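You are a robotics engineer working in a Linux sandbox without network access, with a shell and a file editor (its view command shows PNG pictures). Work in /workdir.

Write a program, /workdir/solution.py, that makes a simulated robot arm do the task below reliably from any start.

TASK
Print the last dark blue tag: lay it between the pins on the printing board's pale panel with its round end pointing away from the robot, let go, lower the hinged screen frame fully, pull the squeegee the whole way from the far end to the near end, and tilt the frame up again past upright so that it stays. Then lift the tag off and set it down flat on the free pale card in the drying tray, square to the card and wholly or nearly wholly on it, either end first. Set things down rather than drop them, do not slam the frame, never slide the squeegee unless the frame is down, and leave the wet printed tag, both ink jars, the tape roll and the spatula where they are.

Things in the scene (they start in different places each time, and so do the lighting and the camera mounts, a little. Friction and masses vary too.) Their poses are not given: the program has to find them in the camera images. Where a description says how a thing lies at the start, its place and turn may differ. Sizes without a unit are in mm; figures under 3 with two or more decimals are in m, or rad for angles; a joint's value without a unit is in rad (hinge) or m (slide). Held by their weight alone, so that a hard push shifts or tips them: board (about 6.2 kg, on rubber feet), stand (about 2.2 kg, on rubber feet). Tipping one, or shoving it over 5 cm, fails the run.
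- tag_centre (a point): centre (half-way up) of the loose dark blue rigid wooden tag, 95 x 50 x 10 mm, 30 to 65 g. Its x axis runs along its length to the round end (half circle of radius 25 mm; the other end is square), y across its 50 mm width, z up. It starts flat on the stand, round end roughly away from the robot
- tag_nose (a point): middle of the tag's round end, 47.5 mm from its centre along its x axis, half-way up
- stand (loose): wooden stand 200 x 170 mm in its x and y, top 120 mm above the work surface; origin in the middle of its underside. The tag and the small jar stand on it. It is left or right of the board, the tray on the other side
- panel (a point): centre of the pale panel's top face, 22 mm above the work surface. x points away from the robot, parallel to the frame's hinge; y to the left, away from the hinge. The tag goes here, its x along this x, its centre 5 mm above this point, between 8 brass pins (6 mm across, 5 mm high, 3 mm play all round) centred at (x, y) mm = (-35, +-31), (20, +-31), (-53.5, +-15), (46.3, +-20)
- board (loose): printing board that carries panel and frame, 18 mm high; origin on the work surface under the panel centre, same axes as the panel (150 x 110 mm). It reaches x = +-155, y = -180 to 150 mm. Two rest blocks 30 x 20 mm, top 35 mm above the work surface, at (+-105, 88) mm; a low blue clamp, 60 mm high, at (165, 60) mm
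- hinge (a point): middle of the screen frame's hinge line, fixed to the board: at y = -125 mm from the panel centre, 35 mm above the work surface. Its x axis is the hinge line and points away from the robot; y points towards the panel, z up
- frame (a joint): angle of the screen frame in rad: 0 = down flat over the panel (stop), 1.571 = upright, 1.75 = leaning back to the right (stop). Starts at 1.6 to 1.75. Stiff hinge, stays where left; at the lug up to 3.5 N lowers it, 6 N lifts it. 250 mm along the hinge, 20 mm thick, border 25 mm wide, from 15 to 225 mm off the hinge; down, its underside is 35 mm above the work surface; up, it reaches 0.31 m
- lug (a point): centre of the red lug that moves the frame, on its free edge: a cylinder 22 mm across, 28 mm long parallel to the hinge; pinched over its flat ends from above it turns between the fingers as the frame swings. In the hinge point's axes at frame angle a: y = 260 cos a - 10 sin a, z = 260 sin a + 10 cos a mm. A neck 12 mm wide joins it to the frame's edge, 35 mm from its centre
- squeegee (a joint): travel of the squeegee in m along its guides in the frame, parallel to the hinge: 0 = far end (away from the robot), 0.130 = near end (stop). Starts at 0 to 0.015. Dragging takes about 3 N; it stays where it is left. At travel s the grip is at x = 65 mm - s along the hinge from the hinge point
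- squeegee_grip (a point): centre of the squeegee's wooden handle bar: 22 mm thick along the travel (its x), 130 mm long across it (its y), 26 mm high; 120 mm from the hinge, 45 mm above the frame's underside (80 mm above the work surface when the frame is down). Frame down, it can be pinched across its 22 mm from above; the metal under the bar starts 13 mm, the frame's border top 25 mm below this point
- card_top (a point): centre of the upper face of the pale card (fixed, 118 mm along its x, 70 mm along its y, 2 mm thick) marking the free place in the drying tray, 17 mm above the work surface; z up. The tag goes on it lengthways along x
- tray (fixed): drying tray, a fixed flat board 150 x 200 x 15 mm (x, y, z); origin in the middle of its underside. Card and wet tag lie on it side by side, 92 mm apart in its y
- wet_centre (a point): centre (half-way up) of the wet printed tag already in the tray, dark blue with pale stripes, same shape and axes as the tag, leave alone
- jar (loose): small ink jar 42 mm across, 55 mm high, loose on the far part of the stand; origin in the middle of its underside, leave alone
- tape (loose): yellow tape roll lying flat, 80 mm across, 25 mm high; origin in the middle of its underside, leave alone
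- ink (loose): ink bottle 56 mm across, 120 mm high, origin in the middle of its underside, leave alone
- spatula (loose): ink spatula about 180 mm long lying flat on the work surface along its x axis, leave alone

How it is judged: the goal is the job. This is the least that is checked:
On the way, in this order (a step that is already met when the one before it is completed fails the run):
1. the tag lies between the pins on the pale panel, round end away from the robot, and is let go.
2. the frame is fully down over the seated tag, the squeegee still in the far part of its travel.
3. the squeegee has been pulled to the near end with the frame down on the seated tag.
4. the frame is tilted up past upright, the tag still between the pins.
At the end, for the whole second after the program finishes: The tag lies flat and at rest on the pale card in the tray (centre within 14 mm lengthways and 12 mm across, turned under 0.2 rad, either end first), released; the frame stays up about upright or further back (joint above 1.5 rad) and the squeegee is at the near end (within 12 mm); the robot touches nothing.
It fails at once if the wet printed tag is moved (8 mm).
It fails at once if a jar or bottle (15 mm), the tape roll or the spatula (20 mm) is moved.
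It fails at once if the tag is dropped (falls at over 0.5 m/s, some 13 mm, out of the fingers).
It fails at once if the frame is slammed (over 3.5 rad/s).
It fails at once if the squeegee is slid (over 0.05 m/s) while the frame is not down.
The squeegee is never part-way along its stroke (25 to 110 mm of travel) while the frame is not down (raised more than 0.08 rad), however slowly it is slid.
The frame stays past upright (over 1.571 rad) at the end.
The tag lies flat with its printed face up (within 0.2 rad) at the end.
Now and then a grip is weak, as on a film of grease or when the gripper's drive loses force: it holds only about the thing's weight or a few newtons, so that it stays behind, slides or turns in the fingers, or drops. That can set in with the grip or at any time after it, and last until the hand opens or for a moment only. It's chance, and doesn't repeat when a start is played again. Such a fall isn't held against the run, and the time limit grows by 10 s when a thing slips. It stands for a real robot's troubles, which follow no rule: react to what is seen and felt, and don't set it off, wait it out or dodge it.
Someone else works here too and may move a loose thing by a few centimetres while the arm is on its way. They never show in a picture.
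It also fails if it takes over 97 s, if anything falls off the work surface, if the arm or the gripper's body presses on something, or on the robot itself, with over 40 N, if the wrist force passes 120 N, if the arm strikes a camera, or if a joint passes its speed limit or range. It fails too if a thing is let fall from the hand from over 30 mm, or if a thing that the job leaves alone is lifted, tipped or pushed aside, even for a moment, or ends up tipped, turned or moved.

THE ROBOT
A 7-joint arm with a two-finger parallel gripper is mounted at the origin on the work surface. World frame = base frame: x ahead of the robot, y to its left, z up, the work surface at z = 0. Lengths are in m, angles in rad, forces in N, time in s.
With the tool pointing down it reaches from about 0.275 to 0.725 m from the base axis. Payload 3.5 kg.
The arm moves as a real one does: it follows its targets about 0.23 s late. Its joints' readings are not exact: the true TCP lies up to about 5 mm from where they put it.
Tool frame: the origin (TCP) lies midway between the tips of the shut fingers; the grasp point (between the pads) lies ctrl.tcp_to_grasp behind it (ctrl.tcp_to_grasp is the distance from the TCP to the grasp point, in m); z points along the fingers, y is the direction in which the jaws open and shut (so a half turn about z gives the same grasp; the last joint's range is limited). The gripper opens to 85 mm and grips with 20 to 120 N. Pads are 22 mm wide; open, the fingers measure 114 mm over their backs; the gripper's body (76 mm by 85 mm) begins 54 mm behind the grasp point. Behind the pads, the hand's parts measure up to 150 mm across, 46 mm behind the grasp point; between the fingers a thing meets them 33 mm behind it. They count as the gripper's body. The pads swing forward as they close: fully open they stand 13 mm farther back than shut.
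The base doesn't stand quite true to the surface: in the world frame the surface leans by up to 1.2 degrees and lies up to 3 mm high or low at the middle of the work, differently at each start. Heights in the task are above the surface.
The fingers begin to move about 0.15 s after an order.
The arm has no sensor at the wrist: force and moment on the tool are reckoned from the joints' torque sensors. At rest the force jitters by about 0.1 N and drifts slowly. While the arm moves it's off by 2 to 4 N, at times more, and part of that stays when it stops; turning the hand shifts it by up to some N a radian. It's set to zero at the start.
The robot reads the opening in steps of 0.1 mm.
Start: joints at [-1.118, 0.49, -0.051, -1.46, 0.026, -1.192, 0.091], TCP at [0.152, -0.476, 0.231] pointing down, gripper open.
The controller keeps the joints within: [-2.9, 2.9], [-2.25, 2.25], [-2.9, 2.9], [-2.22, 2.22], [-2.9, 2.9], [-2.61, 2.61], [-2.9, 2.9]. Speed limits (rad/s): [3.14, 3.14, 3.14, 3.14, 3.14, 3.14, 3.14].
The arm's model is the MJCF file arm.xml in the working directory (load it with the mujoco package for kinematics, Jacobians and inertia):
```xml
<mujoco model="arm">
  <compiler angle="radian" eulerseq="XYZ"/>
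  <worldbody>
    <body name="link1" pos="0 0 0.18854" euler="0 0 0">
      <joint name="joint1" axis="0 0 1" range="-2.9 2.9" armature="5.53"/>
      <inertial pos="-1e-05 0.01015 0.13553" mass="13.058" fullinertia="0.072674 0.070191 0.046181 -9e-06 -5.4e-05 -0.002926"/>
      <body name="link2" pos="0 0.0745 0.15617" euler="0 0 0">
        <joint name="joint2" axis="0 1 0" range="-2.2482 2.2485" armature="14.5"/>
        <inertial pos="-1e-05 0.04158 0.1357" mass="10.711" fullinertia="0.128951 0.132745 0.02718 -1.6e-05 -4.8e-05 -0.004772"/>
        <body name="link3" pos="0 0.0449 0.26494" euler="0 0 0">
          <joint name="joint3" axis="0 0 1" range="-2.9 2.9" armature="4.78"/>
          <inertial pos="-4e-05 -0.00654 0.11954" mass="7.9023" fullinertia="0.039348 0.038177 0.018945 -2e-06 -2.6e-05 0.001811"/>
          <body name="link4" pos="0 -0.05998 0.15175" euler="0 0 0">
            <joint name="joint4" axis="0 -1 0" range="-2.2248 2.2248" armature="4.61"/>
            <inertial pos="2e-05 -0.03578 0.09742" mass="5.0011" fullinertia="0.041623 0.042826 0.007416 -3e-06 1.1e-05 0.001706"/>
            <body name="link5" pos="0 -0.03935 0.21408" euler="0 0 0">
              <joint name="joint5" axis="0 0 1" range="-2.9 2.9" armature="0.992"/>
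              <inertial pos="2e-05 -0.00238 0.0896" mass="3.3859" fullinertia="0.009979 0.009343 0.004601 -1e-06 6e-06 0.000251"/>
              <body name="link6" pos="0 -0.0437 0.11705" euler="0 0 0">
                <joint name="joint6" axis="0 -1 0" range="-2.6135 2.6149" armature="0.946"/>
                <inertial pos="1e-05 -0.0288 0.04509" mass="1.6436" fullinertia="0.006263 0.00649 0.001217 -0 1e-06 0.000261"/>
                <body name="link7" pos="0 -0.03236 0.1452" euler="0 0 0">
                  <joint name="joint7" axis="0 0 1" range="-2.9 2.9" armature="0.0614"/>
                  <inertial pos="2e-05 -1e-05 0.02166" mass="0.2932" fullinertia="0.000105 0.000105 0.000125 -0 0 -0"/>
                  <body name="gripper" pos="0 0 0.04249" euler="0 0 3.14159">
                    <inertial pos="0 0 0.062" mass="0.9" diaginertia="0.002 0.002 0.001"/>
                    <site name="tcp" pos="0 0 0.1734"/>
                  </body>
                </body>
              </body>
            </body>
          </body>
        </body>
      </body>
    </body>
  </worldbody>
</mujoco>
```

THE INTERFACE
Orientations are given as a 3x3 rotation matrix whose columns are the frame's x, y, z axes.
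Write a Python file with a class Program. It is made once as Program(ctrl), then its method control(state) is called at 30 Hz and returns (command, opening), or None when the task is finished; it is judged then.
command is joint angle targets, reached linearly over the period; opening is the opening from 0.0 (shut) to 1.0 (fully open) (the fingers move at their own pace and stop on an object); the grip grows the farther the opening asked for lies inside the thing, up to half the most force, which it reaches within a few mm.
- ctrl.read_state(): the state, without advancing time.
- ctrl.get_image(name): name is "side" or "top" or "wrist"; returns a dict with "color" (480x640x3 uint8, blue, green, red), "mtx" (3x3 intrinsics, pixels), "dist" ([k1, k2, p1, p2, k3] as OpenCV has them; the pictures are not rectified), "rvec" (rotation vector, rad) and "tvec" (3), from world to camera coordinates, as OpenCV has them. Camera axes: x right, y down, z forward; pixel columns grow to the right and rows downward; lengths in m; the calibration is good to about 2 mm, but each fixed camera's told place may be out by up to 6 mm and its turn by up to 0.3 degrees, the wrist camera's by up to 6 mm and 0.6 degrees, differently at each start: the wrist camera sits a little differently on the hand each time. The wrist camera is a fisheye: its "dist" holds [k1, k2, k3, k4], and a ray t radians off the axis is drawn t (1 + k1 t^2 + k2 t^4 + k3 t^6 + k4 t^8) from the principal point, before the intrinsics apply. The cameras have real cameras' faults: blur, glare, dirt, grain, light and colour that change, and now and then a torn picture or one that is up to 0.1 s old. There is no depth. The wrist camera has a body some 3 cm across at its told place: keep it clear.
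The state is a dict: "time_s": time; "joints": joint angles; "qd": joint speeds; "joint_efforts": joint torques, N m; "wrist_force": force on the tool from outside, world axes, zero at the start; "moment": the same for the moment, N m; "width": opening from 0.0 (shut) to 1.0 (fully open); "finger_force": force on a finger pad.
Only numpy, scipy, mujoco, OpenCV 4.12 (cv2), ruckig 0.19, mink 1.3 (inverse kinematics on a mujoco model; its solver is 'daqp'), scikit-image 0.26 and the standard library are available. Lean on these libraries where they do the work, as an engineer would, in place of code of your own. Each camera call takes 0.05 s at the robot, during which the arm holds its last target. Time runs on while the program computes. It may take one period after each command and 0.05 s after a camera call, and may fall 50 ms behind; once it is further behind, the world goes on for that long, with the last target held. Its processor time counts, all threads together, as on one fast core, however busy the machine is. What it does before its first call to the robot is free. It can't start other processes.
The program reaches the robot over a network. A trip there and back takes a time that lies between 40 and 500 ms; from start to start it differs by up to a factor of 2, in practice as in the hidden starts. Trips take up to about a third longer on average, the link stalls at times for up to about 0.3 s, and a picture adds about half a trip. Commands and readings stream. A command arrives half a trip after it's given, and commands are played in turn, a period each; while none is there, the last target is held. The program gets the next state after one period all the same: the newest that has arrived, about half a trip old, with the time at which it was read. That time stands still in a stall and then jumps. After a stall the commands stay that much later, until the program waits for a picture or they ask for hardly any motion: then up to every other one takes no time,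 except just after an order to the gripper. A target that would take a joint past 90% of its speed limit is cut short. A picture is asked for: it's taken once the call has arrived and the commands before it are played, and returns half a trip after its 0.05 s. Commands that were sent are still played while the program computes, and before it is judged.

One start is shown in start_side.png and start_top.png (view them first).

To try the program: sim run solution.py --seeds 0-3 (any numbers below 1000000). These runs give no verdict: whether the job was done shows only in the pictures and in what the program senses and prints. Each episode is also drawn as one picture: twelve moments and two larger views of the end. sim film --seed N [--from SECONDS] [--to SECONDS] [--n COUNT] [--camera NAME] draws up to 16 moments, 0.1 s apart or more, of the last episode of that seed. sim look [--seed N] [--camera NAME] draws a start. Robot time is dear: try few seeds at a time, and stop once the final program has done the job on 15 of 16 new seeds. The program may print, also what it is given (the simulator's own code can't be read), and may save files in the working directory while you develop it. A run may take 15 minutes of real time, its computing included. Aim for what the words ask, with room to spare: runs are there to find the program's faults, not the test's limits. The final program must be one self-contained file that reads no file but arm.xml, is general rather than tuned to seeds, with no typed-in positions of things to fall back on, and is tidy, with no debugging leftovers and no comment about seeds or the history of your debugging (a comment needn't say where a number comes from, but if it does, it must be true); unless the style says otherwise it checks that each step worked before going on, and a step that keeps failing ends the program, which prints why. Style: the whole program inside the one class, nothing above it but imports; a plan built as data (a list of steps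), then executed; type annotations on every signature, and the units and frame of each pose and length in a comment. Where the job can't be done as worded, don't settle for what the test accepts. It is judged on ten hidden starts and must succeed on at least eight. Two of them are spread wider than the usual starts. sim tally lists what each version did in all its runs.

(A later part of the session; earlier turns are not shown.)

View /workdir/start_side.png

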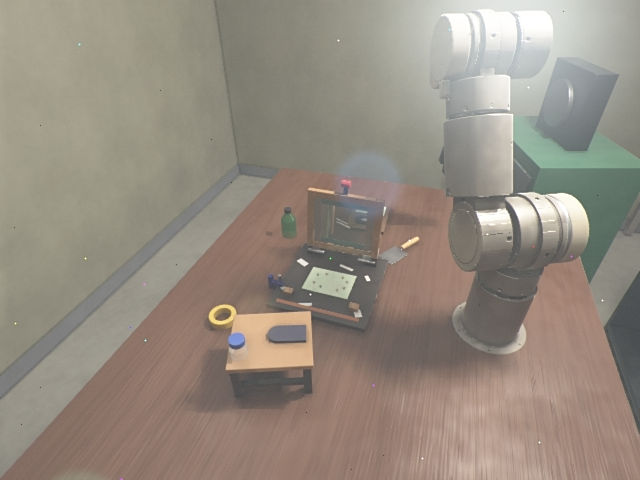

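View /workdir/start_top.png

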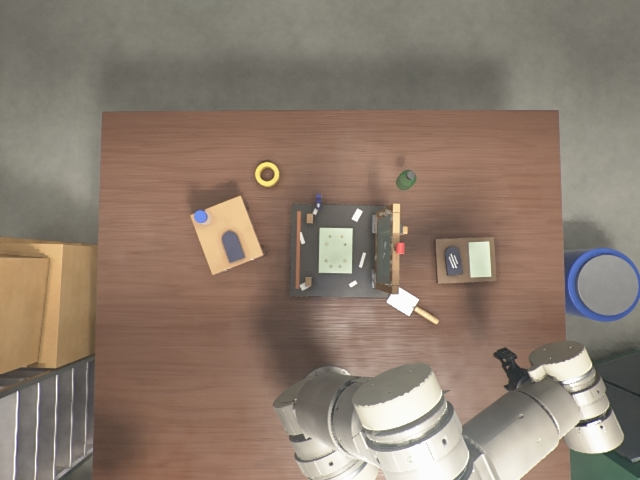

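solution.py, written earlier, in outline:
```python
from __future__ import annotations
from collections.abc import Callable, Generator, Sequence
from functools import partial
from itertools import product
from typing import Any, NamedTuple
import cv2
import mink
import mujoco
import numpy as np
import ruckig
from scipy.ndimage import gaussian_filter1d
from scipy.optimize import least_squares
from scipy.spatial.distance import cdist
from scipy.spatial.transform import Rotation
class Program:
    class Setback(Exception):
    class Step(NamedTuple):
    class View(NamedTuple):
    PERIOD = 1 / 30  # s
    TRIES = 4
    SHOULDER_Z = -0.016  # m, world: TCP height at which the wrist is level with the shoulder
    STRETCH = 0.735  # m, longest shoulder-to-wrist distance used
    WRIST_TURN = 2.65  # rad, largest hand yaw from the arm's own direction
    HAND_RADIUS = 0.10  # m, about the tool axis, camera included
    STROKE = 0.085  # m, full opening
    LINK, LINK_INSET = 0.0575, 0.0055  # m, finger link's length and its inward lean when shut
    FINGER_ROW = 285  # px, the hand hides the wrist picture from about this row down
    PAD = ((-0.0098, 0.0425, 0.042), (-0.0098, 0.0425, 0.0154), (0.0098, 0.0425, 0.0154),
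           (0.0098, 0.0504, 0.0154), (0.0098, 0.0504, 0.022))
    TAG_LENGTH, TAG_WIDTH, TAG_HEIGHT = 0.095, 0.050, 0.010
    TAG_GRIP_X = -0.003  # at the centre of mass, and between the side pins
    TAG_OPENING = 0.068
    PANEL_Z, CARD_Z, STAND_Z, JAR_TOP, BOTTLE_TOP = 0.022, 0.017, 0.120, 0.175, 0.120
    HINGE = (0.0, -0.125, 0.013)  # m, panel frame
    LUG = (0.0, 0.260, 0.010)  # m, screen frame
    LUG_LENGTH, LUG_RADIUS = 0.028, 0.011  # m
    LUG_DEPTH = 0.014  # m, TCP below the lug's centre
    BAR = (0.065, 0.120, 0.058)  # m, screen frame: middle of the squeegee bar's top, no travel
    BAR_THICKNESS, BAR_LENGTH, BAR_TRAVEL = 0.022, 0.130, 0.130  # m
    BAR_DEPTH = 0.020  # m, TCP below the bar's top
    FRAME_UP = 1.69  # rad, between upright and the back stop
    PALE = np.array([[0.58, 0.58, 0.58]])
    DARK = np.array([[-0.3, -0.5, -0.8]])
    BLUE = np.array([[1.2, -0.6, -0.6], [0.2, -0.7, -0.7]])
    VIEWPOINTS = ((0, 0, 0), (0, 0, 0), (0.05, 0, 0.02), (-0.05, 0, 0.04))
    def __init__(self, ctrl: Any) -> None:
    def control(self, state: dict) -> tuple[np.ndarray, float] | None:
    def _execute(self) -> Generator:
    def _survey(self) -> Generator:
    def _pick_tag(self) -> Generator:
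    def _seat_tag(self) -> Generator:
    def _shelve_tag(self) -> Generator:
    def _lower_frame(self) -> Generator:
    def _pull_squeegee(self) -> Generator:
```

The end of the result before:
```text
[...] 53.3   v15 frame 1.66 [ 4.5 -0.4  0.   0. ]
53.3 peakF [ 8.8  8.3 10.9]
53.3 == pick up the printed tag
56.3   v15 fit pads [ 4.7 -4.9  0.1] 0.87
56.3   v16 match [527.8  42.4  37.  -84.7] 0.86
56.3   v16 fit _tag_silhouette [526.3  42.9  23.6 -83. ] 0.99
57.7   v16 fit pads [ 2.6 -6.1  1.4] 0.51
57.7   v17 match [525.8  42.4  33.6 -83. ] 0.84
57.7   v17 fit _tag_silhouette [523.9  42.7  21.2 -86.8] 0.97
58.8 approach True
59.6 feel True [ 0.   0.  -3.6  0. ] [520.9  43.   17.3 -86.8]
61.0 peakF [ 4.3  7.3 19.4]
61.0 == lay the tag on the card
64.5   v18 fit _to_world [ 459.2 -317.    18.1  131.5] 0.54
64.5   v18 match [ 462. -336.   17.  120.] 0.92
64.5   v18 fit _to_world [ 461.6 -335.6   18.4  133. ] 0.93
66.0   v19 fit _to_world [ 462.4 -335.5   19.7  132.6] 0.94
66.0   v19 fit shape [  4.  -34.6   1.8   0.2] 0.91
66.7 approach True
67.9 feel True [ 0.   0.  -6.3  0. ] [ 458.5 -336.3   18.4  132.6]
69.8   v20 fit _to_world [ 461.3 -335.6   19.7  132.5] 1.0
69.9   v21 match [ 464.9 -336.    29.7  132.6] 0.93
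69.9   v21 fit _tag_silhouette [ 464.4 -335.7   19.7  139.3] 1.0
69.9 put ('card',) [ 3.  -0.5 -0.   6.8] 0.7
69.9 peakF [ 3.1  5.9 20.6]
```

```bash
cd /workdir; cat > dev/lib.py <<'E'
import sys,pickle,cv2,numpy as np,glob,os
sys.path.insert(0,'/workdir')
from solution import Program
from functools import partial
np.set_printoptions(precision=1,suppress=True,linewidth=200)
def views(k):
    f=open(f'/workdir/dev/runs/{k}.views','rb');o=[]
    while True:
        try:o.append(pickle.load(f))
        except EOFError:return o
class C:
    def __init__(s,st):s.st=st
    def read_state(s):return s.st
def load(d):
    P=Program(C(d['state']));P.poses={k:v.copy() for k,v in d['poses'].items()};P.angle=d['angle'];P.held=d['held'];P.wet_y=d['wet_y'];P.outlines['card']=P._tray_outline(P.wet_y,False)
    return P,P.View(d['v'][0].astype(np.float32),*d['v'][1:])
def draw(v,e,box=(0,480,0,640),k=1):
    im=cv2.resize(v.color,None,fx=k,fy=k,interpolation=cv2.INTER_CUBIC).clip(0,255).astype(np.uint8)
    for u in Program._project(v,e[:,0]): cv2.circle(im,tuple(np.rint((u+.5)*k-.5).astype(int).tolist()),1 if k>1 else 0,(0,0,255),-1)
    return im[box[0]*k:box[1]*k,box[2]*k:box[3]*k]
def sheet(ims,n,f='/tmp/m.png'):
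    ims=list(ims);ims+=[ims[0]*0]*(-len(ims)%n);cv2.imwrite(f,np.vstack([np.hstack(ims[i:i+n]) for i in range(0,len(ims),n)]))
def trace(k,a,b,n=3):
    L=pickle.load(open(f'/workdir/dev/runs/{k}.log','rb'));P=Program(C(L[0][0]))
    for st,t,o in L[::n]:
        P.state=st
        if a<st['time_s']<b: print(round(st['time_s'],2),t[:3]*1e3,P._hand()[:3]*1e3,round(o*1e3,1),round(st['width']*85,1),round(st['finger_force'],1),st['wrist_force'])
E
cat > dev/t5.py <<'E'
from lib import *
V=views('339_411');ims=[]
for i in (5,19):
    P,v=load(V[i]);h=V[i+1]['held'];ims.append(draw(v,P._tag_silhouette(v,P._at(P._hand(),*h[:3])),(180,370,280,410),5))
P,v=load(V[17]);ims.append(draw(v,P._tag_silhouette(v,np.array([.5263,.0429,.0246,-.085])),(180,370,280,410),5))
P,v=load(V[7]);ims.append(draw(v,P._tag_silhouette(v,V[8]['poses']['tag']),(90,280,280,410),5))
sheet(ims,3)
ims=[]
for i in (8,9,13,15):
    P,v=load(V[i]);a=V[i+1]['angle'];ims.append(draw(v,np.vstack([P._on_screen(P.outlines['frame'],a),P._lug_silhouette(v,a)]),(0,340,120,560),2))
sheet(ims,2,'/tmp/f.png')
trace('339_411',22.2,28.5,5);print();trace('339_411',39.3,44,5);print();trace('339_411',14.8,16.2,2)
E
python dev/t5.py
```

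View /tmp/m.png

View /tmp/f.png

View /workdir/pics/film_5_1.png

```text
22.22 [ 511.  -132.5  281.4] [ 511.  -132.5  281.5] 26.8 31.9 0.0 [-1.  -0.3  1.8]
22.38 [ 511.  -132.5  281.4] [ 511.4 -132.5  281.6] 26.8 27.4 26.5 [ 0.5 -0.6  3.2]
22.54 [ 511.  -131.7  281.6] [ 511.3 -132.5  281.6] 26.8 27.4 26.6 [ 0.5 -0.3  3.8]
22.71 [ 511.7 -123.8  283. ] [ 511.3 -132.5  281.6] 26.8 27.4 26.7 [ 1.1 -0.4  4.4]
22.88 [ 513.4 -105.2  285.4] [ 511.4 -132.1  281.7] 26.8 27.4 26.8 [ 1.1 -6.5  6.7]
23.04 [515.8 -77.3 286.4] [ 512.2 -123.3  283.1] 26.8 27.4 27.1 [-1.1 -8.6  9.9]
23.22 [518.4 -47.1 284.1] [ 514.2 -102.3  285.2] 26.8 27.4 27.5 [-0.2 -7.9 10.7]
23.38 [520.9 -17.5 278.4] [516.5 -76.2 285.5] 26.8 27.4 27.6 [ 1.6 -7.2 10. ]
23.54 [523.2  11.4 269.2] [519.2 -46.7 282.8] 26.8 27.4 27.7 [ 1.7 -4.6  7.8]
23.71 [525.5  38.9 256.6] [521.8 -17.4 277.3] 26.8 27.4 27.1 [ 4.2 -5.9  1.5]
23.88 [527.5  64.8 241. ] [524.4  12.8 267.6] 26.8 27.4 27.6 [ 2.6 -4.4  5.3]
24.04 [529.3  88.7 222.4] [526.7  39.1 255.6] 26.8 27.4 28.0 [ 1.7 -2.2  7.3]
24.22 [531.  110.4 201.2] [529.   66.6 238.9] 26.8 27.4 28.5 [0.8 0.5 9.4]
24.38 [532.3 129.4 177.6] [531.   90.8 220. ] 26.8 27.4 28.9 [0.3 3.1 9.7]
24.54 [533.4 145.5 151.9] [532.6 111.6 199.5] 26.8 27.4 29.2 [1.4 3.4 9. ]
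24.72 [534.2 158.6 124.6] [534.1 131.8 174.4] 26.8 27.4 29.6 [1.  5.8 9.9]
24.88 [534.7 168.4  95.9] [535.2 148.1 148.4] 26.8 27.4 29.9 [2.  5.4 9. ]
25.05 [534.9 174.3  68.8] [536.  161.2 120.7] 26.8 27.4 30.3 [1.9 7.1 7.8]
25.21 [534.9 176.7  50.8] [536.5 170.4  93.6] 26.8 27.4 30.6 [3.  8.8 7.4]
25.38 [534.9 177.3  43.4] [536.6 176.2  68.7] 26.8 27.4 30.9 [4.2 9.3 4.5]
25.55 [534.9 177.3  42.8] [536.6 178.7  51.7] 26.8 27.4 31.0 [5.4 8.8 4. ]
25.71 [534.9 177.3  42.8] [536.6 179.4  45.1] 26.8 27.4 31.0 [5.8 8.7 4.1]
25.88 [534.9 177.3  42.8] [536.6 179.6  43.2] 26.8 27.4 31.1 [5.1 8.5 4.5]
26.05 [534.9 177.3  42.8] [536.5 179.7  42.8] 26.8 27.4 31.1 [5.  8.  4.5]
26.21 [534.9 177.3  42.3] [536.6 179.7  42.7] 26.8 27.4 31.1 [4.9 8.1 4.4]
26.38 [534.9 177.3  41.1] [536.6 179.7  42.6] 26.8 27.4 31.1 [4.7 7.9 4.2]
26.54 [534.9 177.3  40. ] [536.6 179.7  41.9] 26.8 27.4 31.1 [4.6 8.1 4.1]
26.71 [534.9 177.3  38.8] [536.6 179.8  40.8] 26.8 27.4 31.1 [4.3 8.3 4.4]
26.8 [534.9 177.3  37.9] [536.5 179.8  40.2] 26.8 27.4 31.1 [4.3 8.1 4.6]
27.05 [534.9 177.3  37.2] [536.5 179.9  38.6] 26.8 27.4 31.1 [4.3 9.  4.3]
27.21 [534.9 177.3  36. ] [536.5 180.   38. ] 26.8 27.4 31.1 [4.1 9.  4.1]
27.38 [534.9 177.3  34.8] [536.5 180.   37.2] 26.8 27.4 31.1 [4.  9.3 4. ]
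27.54 [534.9 177.3  33.7] [536.5 180.1  36. ] 26.8 27.4 31.1 [4.  9.7 3.9]
27.72 [534.9 177.3  32.5] [536.5 180.1  34.8] 26.8 27.4 31.1 [3.9 9.5 4. ]
27.88 [534.9 177.3  31.3] [536.5 180.2  33.7] 26.8 27.4 31.2 [4.3 9.6 4. ]
28.04 [534.9 177.3  30.2] [536.5 180.3  32.6] 26.8 27.4 31.2 [4.2 9.6 3.9]
28.21 [534.9 177.3  29. ] [536.5 180.3  31.4] 26.8 27.4 31.2 [ 4.3 10.1  3.8]
28.35 [534.9 177.3  28.8] [536.5 180.3  30.4] 60.0 27.4 31.2 [4.4 9.7 3.7]

39.43 [576.7  30.2  78.3] [576.8  30.2  78.4] 20.8 28.2 0.0 [-0.   0.5  1.7]
39.6 [576.7  30.2  78.3] [577.3  30.2  78.6] 20.8 21.3 24.7 [1.6 0.4 2.4]
39.77 [570.4  30.7  78.3] [577.3  30.2  78.6] 20.8 21.3 24.7 [1.6 1.  2.4]
39.85 [558.8  31.8  78.3] [577.3  30.2  78.5] 20.8 21.3 24.9 [2.4 1.2 4.1]
40.1 [547.1  32.8  78.3] [569.5  31.5  77. ] 20.8 21.3 25.0 [4.4 8.  4.9]
40.27 [535.4  33.8  78.3] [562.1  32.2  77.1] 20.8 21.3 25.0 [4.2 8.4 4.3]
40.43 [523.8  34.8  78.3] [552.1  33.1  77.2] 20.8 21.3 24.9 [3.7 9.3 3.8]
40.6 [512.1  35.8  78.3] [540.8  34.1  77.3] 20.8 21.3 24.8 [4.4 9.3 3.4]
40.77 [500.4  36.8  78.3] [529.3  35.1  77.5] 20.8 21.3 24.8 [4.2 9.6 2.6]
40.94 [488.8  37.8  78.3] [517.2  36.2  77.6] 20.8 21.3 24.8 [4.8 9.8 2.9]
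41.1 [477.1  38.8  78.3] [506.2  37.2  77.8] 20.8 21.3 24.8 [4.7 9.8 2.5]
41.27 [465.5  39.8  78.3] [494.7  38.2  77.9] 20.8 21.3 24.9 [ 4.5 10.4  2.9]
41.43 [461.7  40.2  78.3] [483.2  39.2  78.1] 20.8 21.3 24.9 [ 3.5 10.4  2.8]
41.61 [461.7  40.2  78.3] [471.3  40.3  78.2] 20.8 21.3 24.8 [ 3.4 10.9  2. ]
41.77 [461.7  40.2  78.3] [465.1  40.9  78.3] 20.8 21.3 24.7 [ 3.4 10.7  1.8]
41.92 [461.7  40.2  78.3] [463.7  41.   78.3] 20.8 21.3 24.8 [ 3.5 10.5  2.5]
42.11 [461.2  40.2  78.3] [463.3  41.   78.3] 20.8 21.3 24.9 [ 3.6 10.8  3. ]
42.27 [460.1  40.3  78.3] [463.2  41.   78.3] 20.8 21.3 24.9 [ 3.5 10.9  3.1]
42.43 [458.9  40.4  78.3] [462.6  41.1  78.3] 20.8 21.3 25.0 [ 3.6 10.8  3.2]
42.61 [457.7  40.5  78.3] [461.5  41.2  78.3] 20.8 21.3 25.0 [ 3.4 11.   3. ]
42.77 [456.6  40.6  78.3] [460.4  41.3  78.3] 20.8 21.3 25.0 [ 3.3 10.7  2.6]
42.93 [455.4  40.7  78.3] [459.3  41.4  78.4] 20.8 21.3 25.0 [ 3.2 10.8  2.4]
43.11 [454.2  40.8  78.3] [459.2  41.4  78.4] 20.8 21.3 24.8 [ 8.   8.9 -3.2]
43.27 [459.   40.4  78.3] [459.1  41.5  78.5] 55.0 21.3 24.9 [12.2  7.3 -7.5]
43.43 [459.   40.4  78.3] [459.1  41.4  78.6] 55.0 21.9 10.4 [11.   5.6 -7.9]
43.61 [459.   40.4  78.3] [457.3  40.1  78.5] 55.0 46.9 0.0 [-0.7  0.5 -0.1]
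43.77 [459.   40.4  78.9] [458.5  40.1  78.4] 55.0 55.0 0.0 [-1.4 -0.1 -0.5]
43.94 [459.   40.4 100.2] [458.7  40.1  78.3] 55.0 55.0 0.0 [-1.4 -0.2 -0.1]

14.88 [520.3  43.6  22.1] [520.3  43.7  24.2] 0.0 48.0 62.7 [1.5 5.3 1.8]
14.94 [520.3  43.6  21.6] [520.3  43.7  23.7] 0.0 48.0 62.7 [1.2 5.5 2. ]
15.0 [520.3  43.6  21.1] [520.3  43.7  23.3] 0.0 48.0 62.7 [1.4 5.1 1.9]
15.07 [520.3  43.6  20.7] [520.3  43.7  22.8] 0.0 48.0 62.7 [1.4 5.2 1.9]
15.13 [520.3  43.6  20.2] [520.3  43.7  22.4] 0.0 48.0 62.7 [1.3 4.9 2.2]
15.19 [520.3  43.6  19.7] [520.3  43.7  22. ] 0.0 48.0 65.5 [0.8 5.4 6.3]
15.27 [520.3  43.6  22. ] [520.4  43.7  21.9] 68.0 48.0 68.7 [-1.3  7.1 11.8]
15.34 [520.3  43.6  22. ] [520.4  43.6  21.8] 68.0 48.0 71.8 [-3.1  8.4 18.4]
15.4 [520.3  43.6  22. ] [520.4  43.6  21.8] 68.0 48.0 73.4 [-4.2  9.  22.8]
15.47 [520.3  43.6  22. ] [520.4  43.6  21.8] 68.0 48.0 73.3 [-4.3  9.1 22.5]
15.53 [520.3  43.6  22. ] [520.3  43.5  20.8] 68.0 55.0 0.0 [2.1 5.3 1.3]
15.53 [520.3  43.6  22. ] [520.3  43.5  20.8] 68.0 55.0 0.0 [2.1 5.3 1.3]
15.68 [520.3  43.6  22. ] [520.2  43.3  21. ] 68.0 68.0 0.0 [0.9 4.9 0.9]
15.74 [520.3  43.6  24. ] [520.2  43.2  21. ] 68.0 68.0 0.0 [0.9 5.1 0.6]
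15.8 [520.3  43.6  31.1] [520.4  43.1  21.3] 68.0 68.0 0.0 [1.2 4.9 0.7]
15.87 [520.3  43.6  43.7] [519.8  43.2  20.9] 68.0 68.0 0.0 [0.5 4.9 0.1]
15.93 [520.3  43.6  58.2] [519.9  43.1  21.2] 68.0 68.0 0.0 [0.9 5.  0.4]
16.0 [519.7  44.   71.3] [519.3  43.1  21.8] 68.0 68.0 0.0 [ 0.7  4.8 -0.7]
16.07 [515.6  44.6  81.1] [518.4  42.9  24.5] 68.0 68.0 0.0 [ 0.8  4.8 -1.5]
16.13 [506.1  45.3  90.1] [517.3  42.6  30.6] 68.0 68.0 0.0 [ 0.4  4.  -2.6]
```

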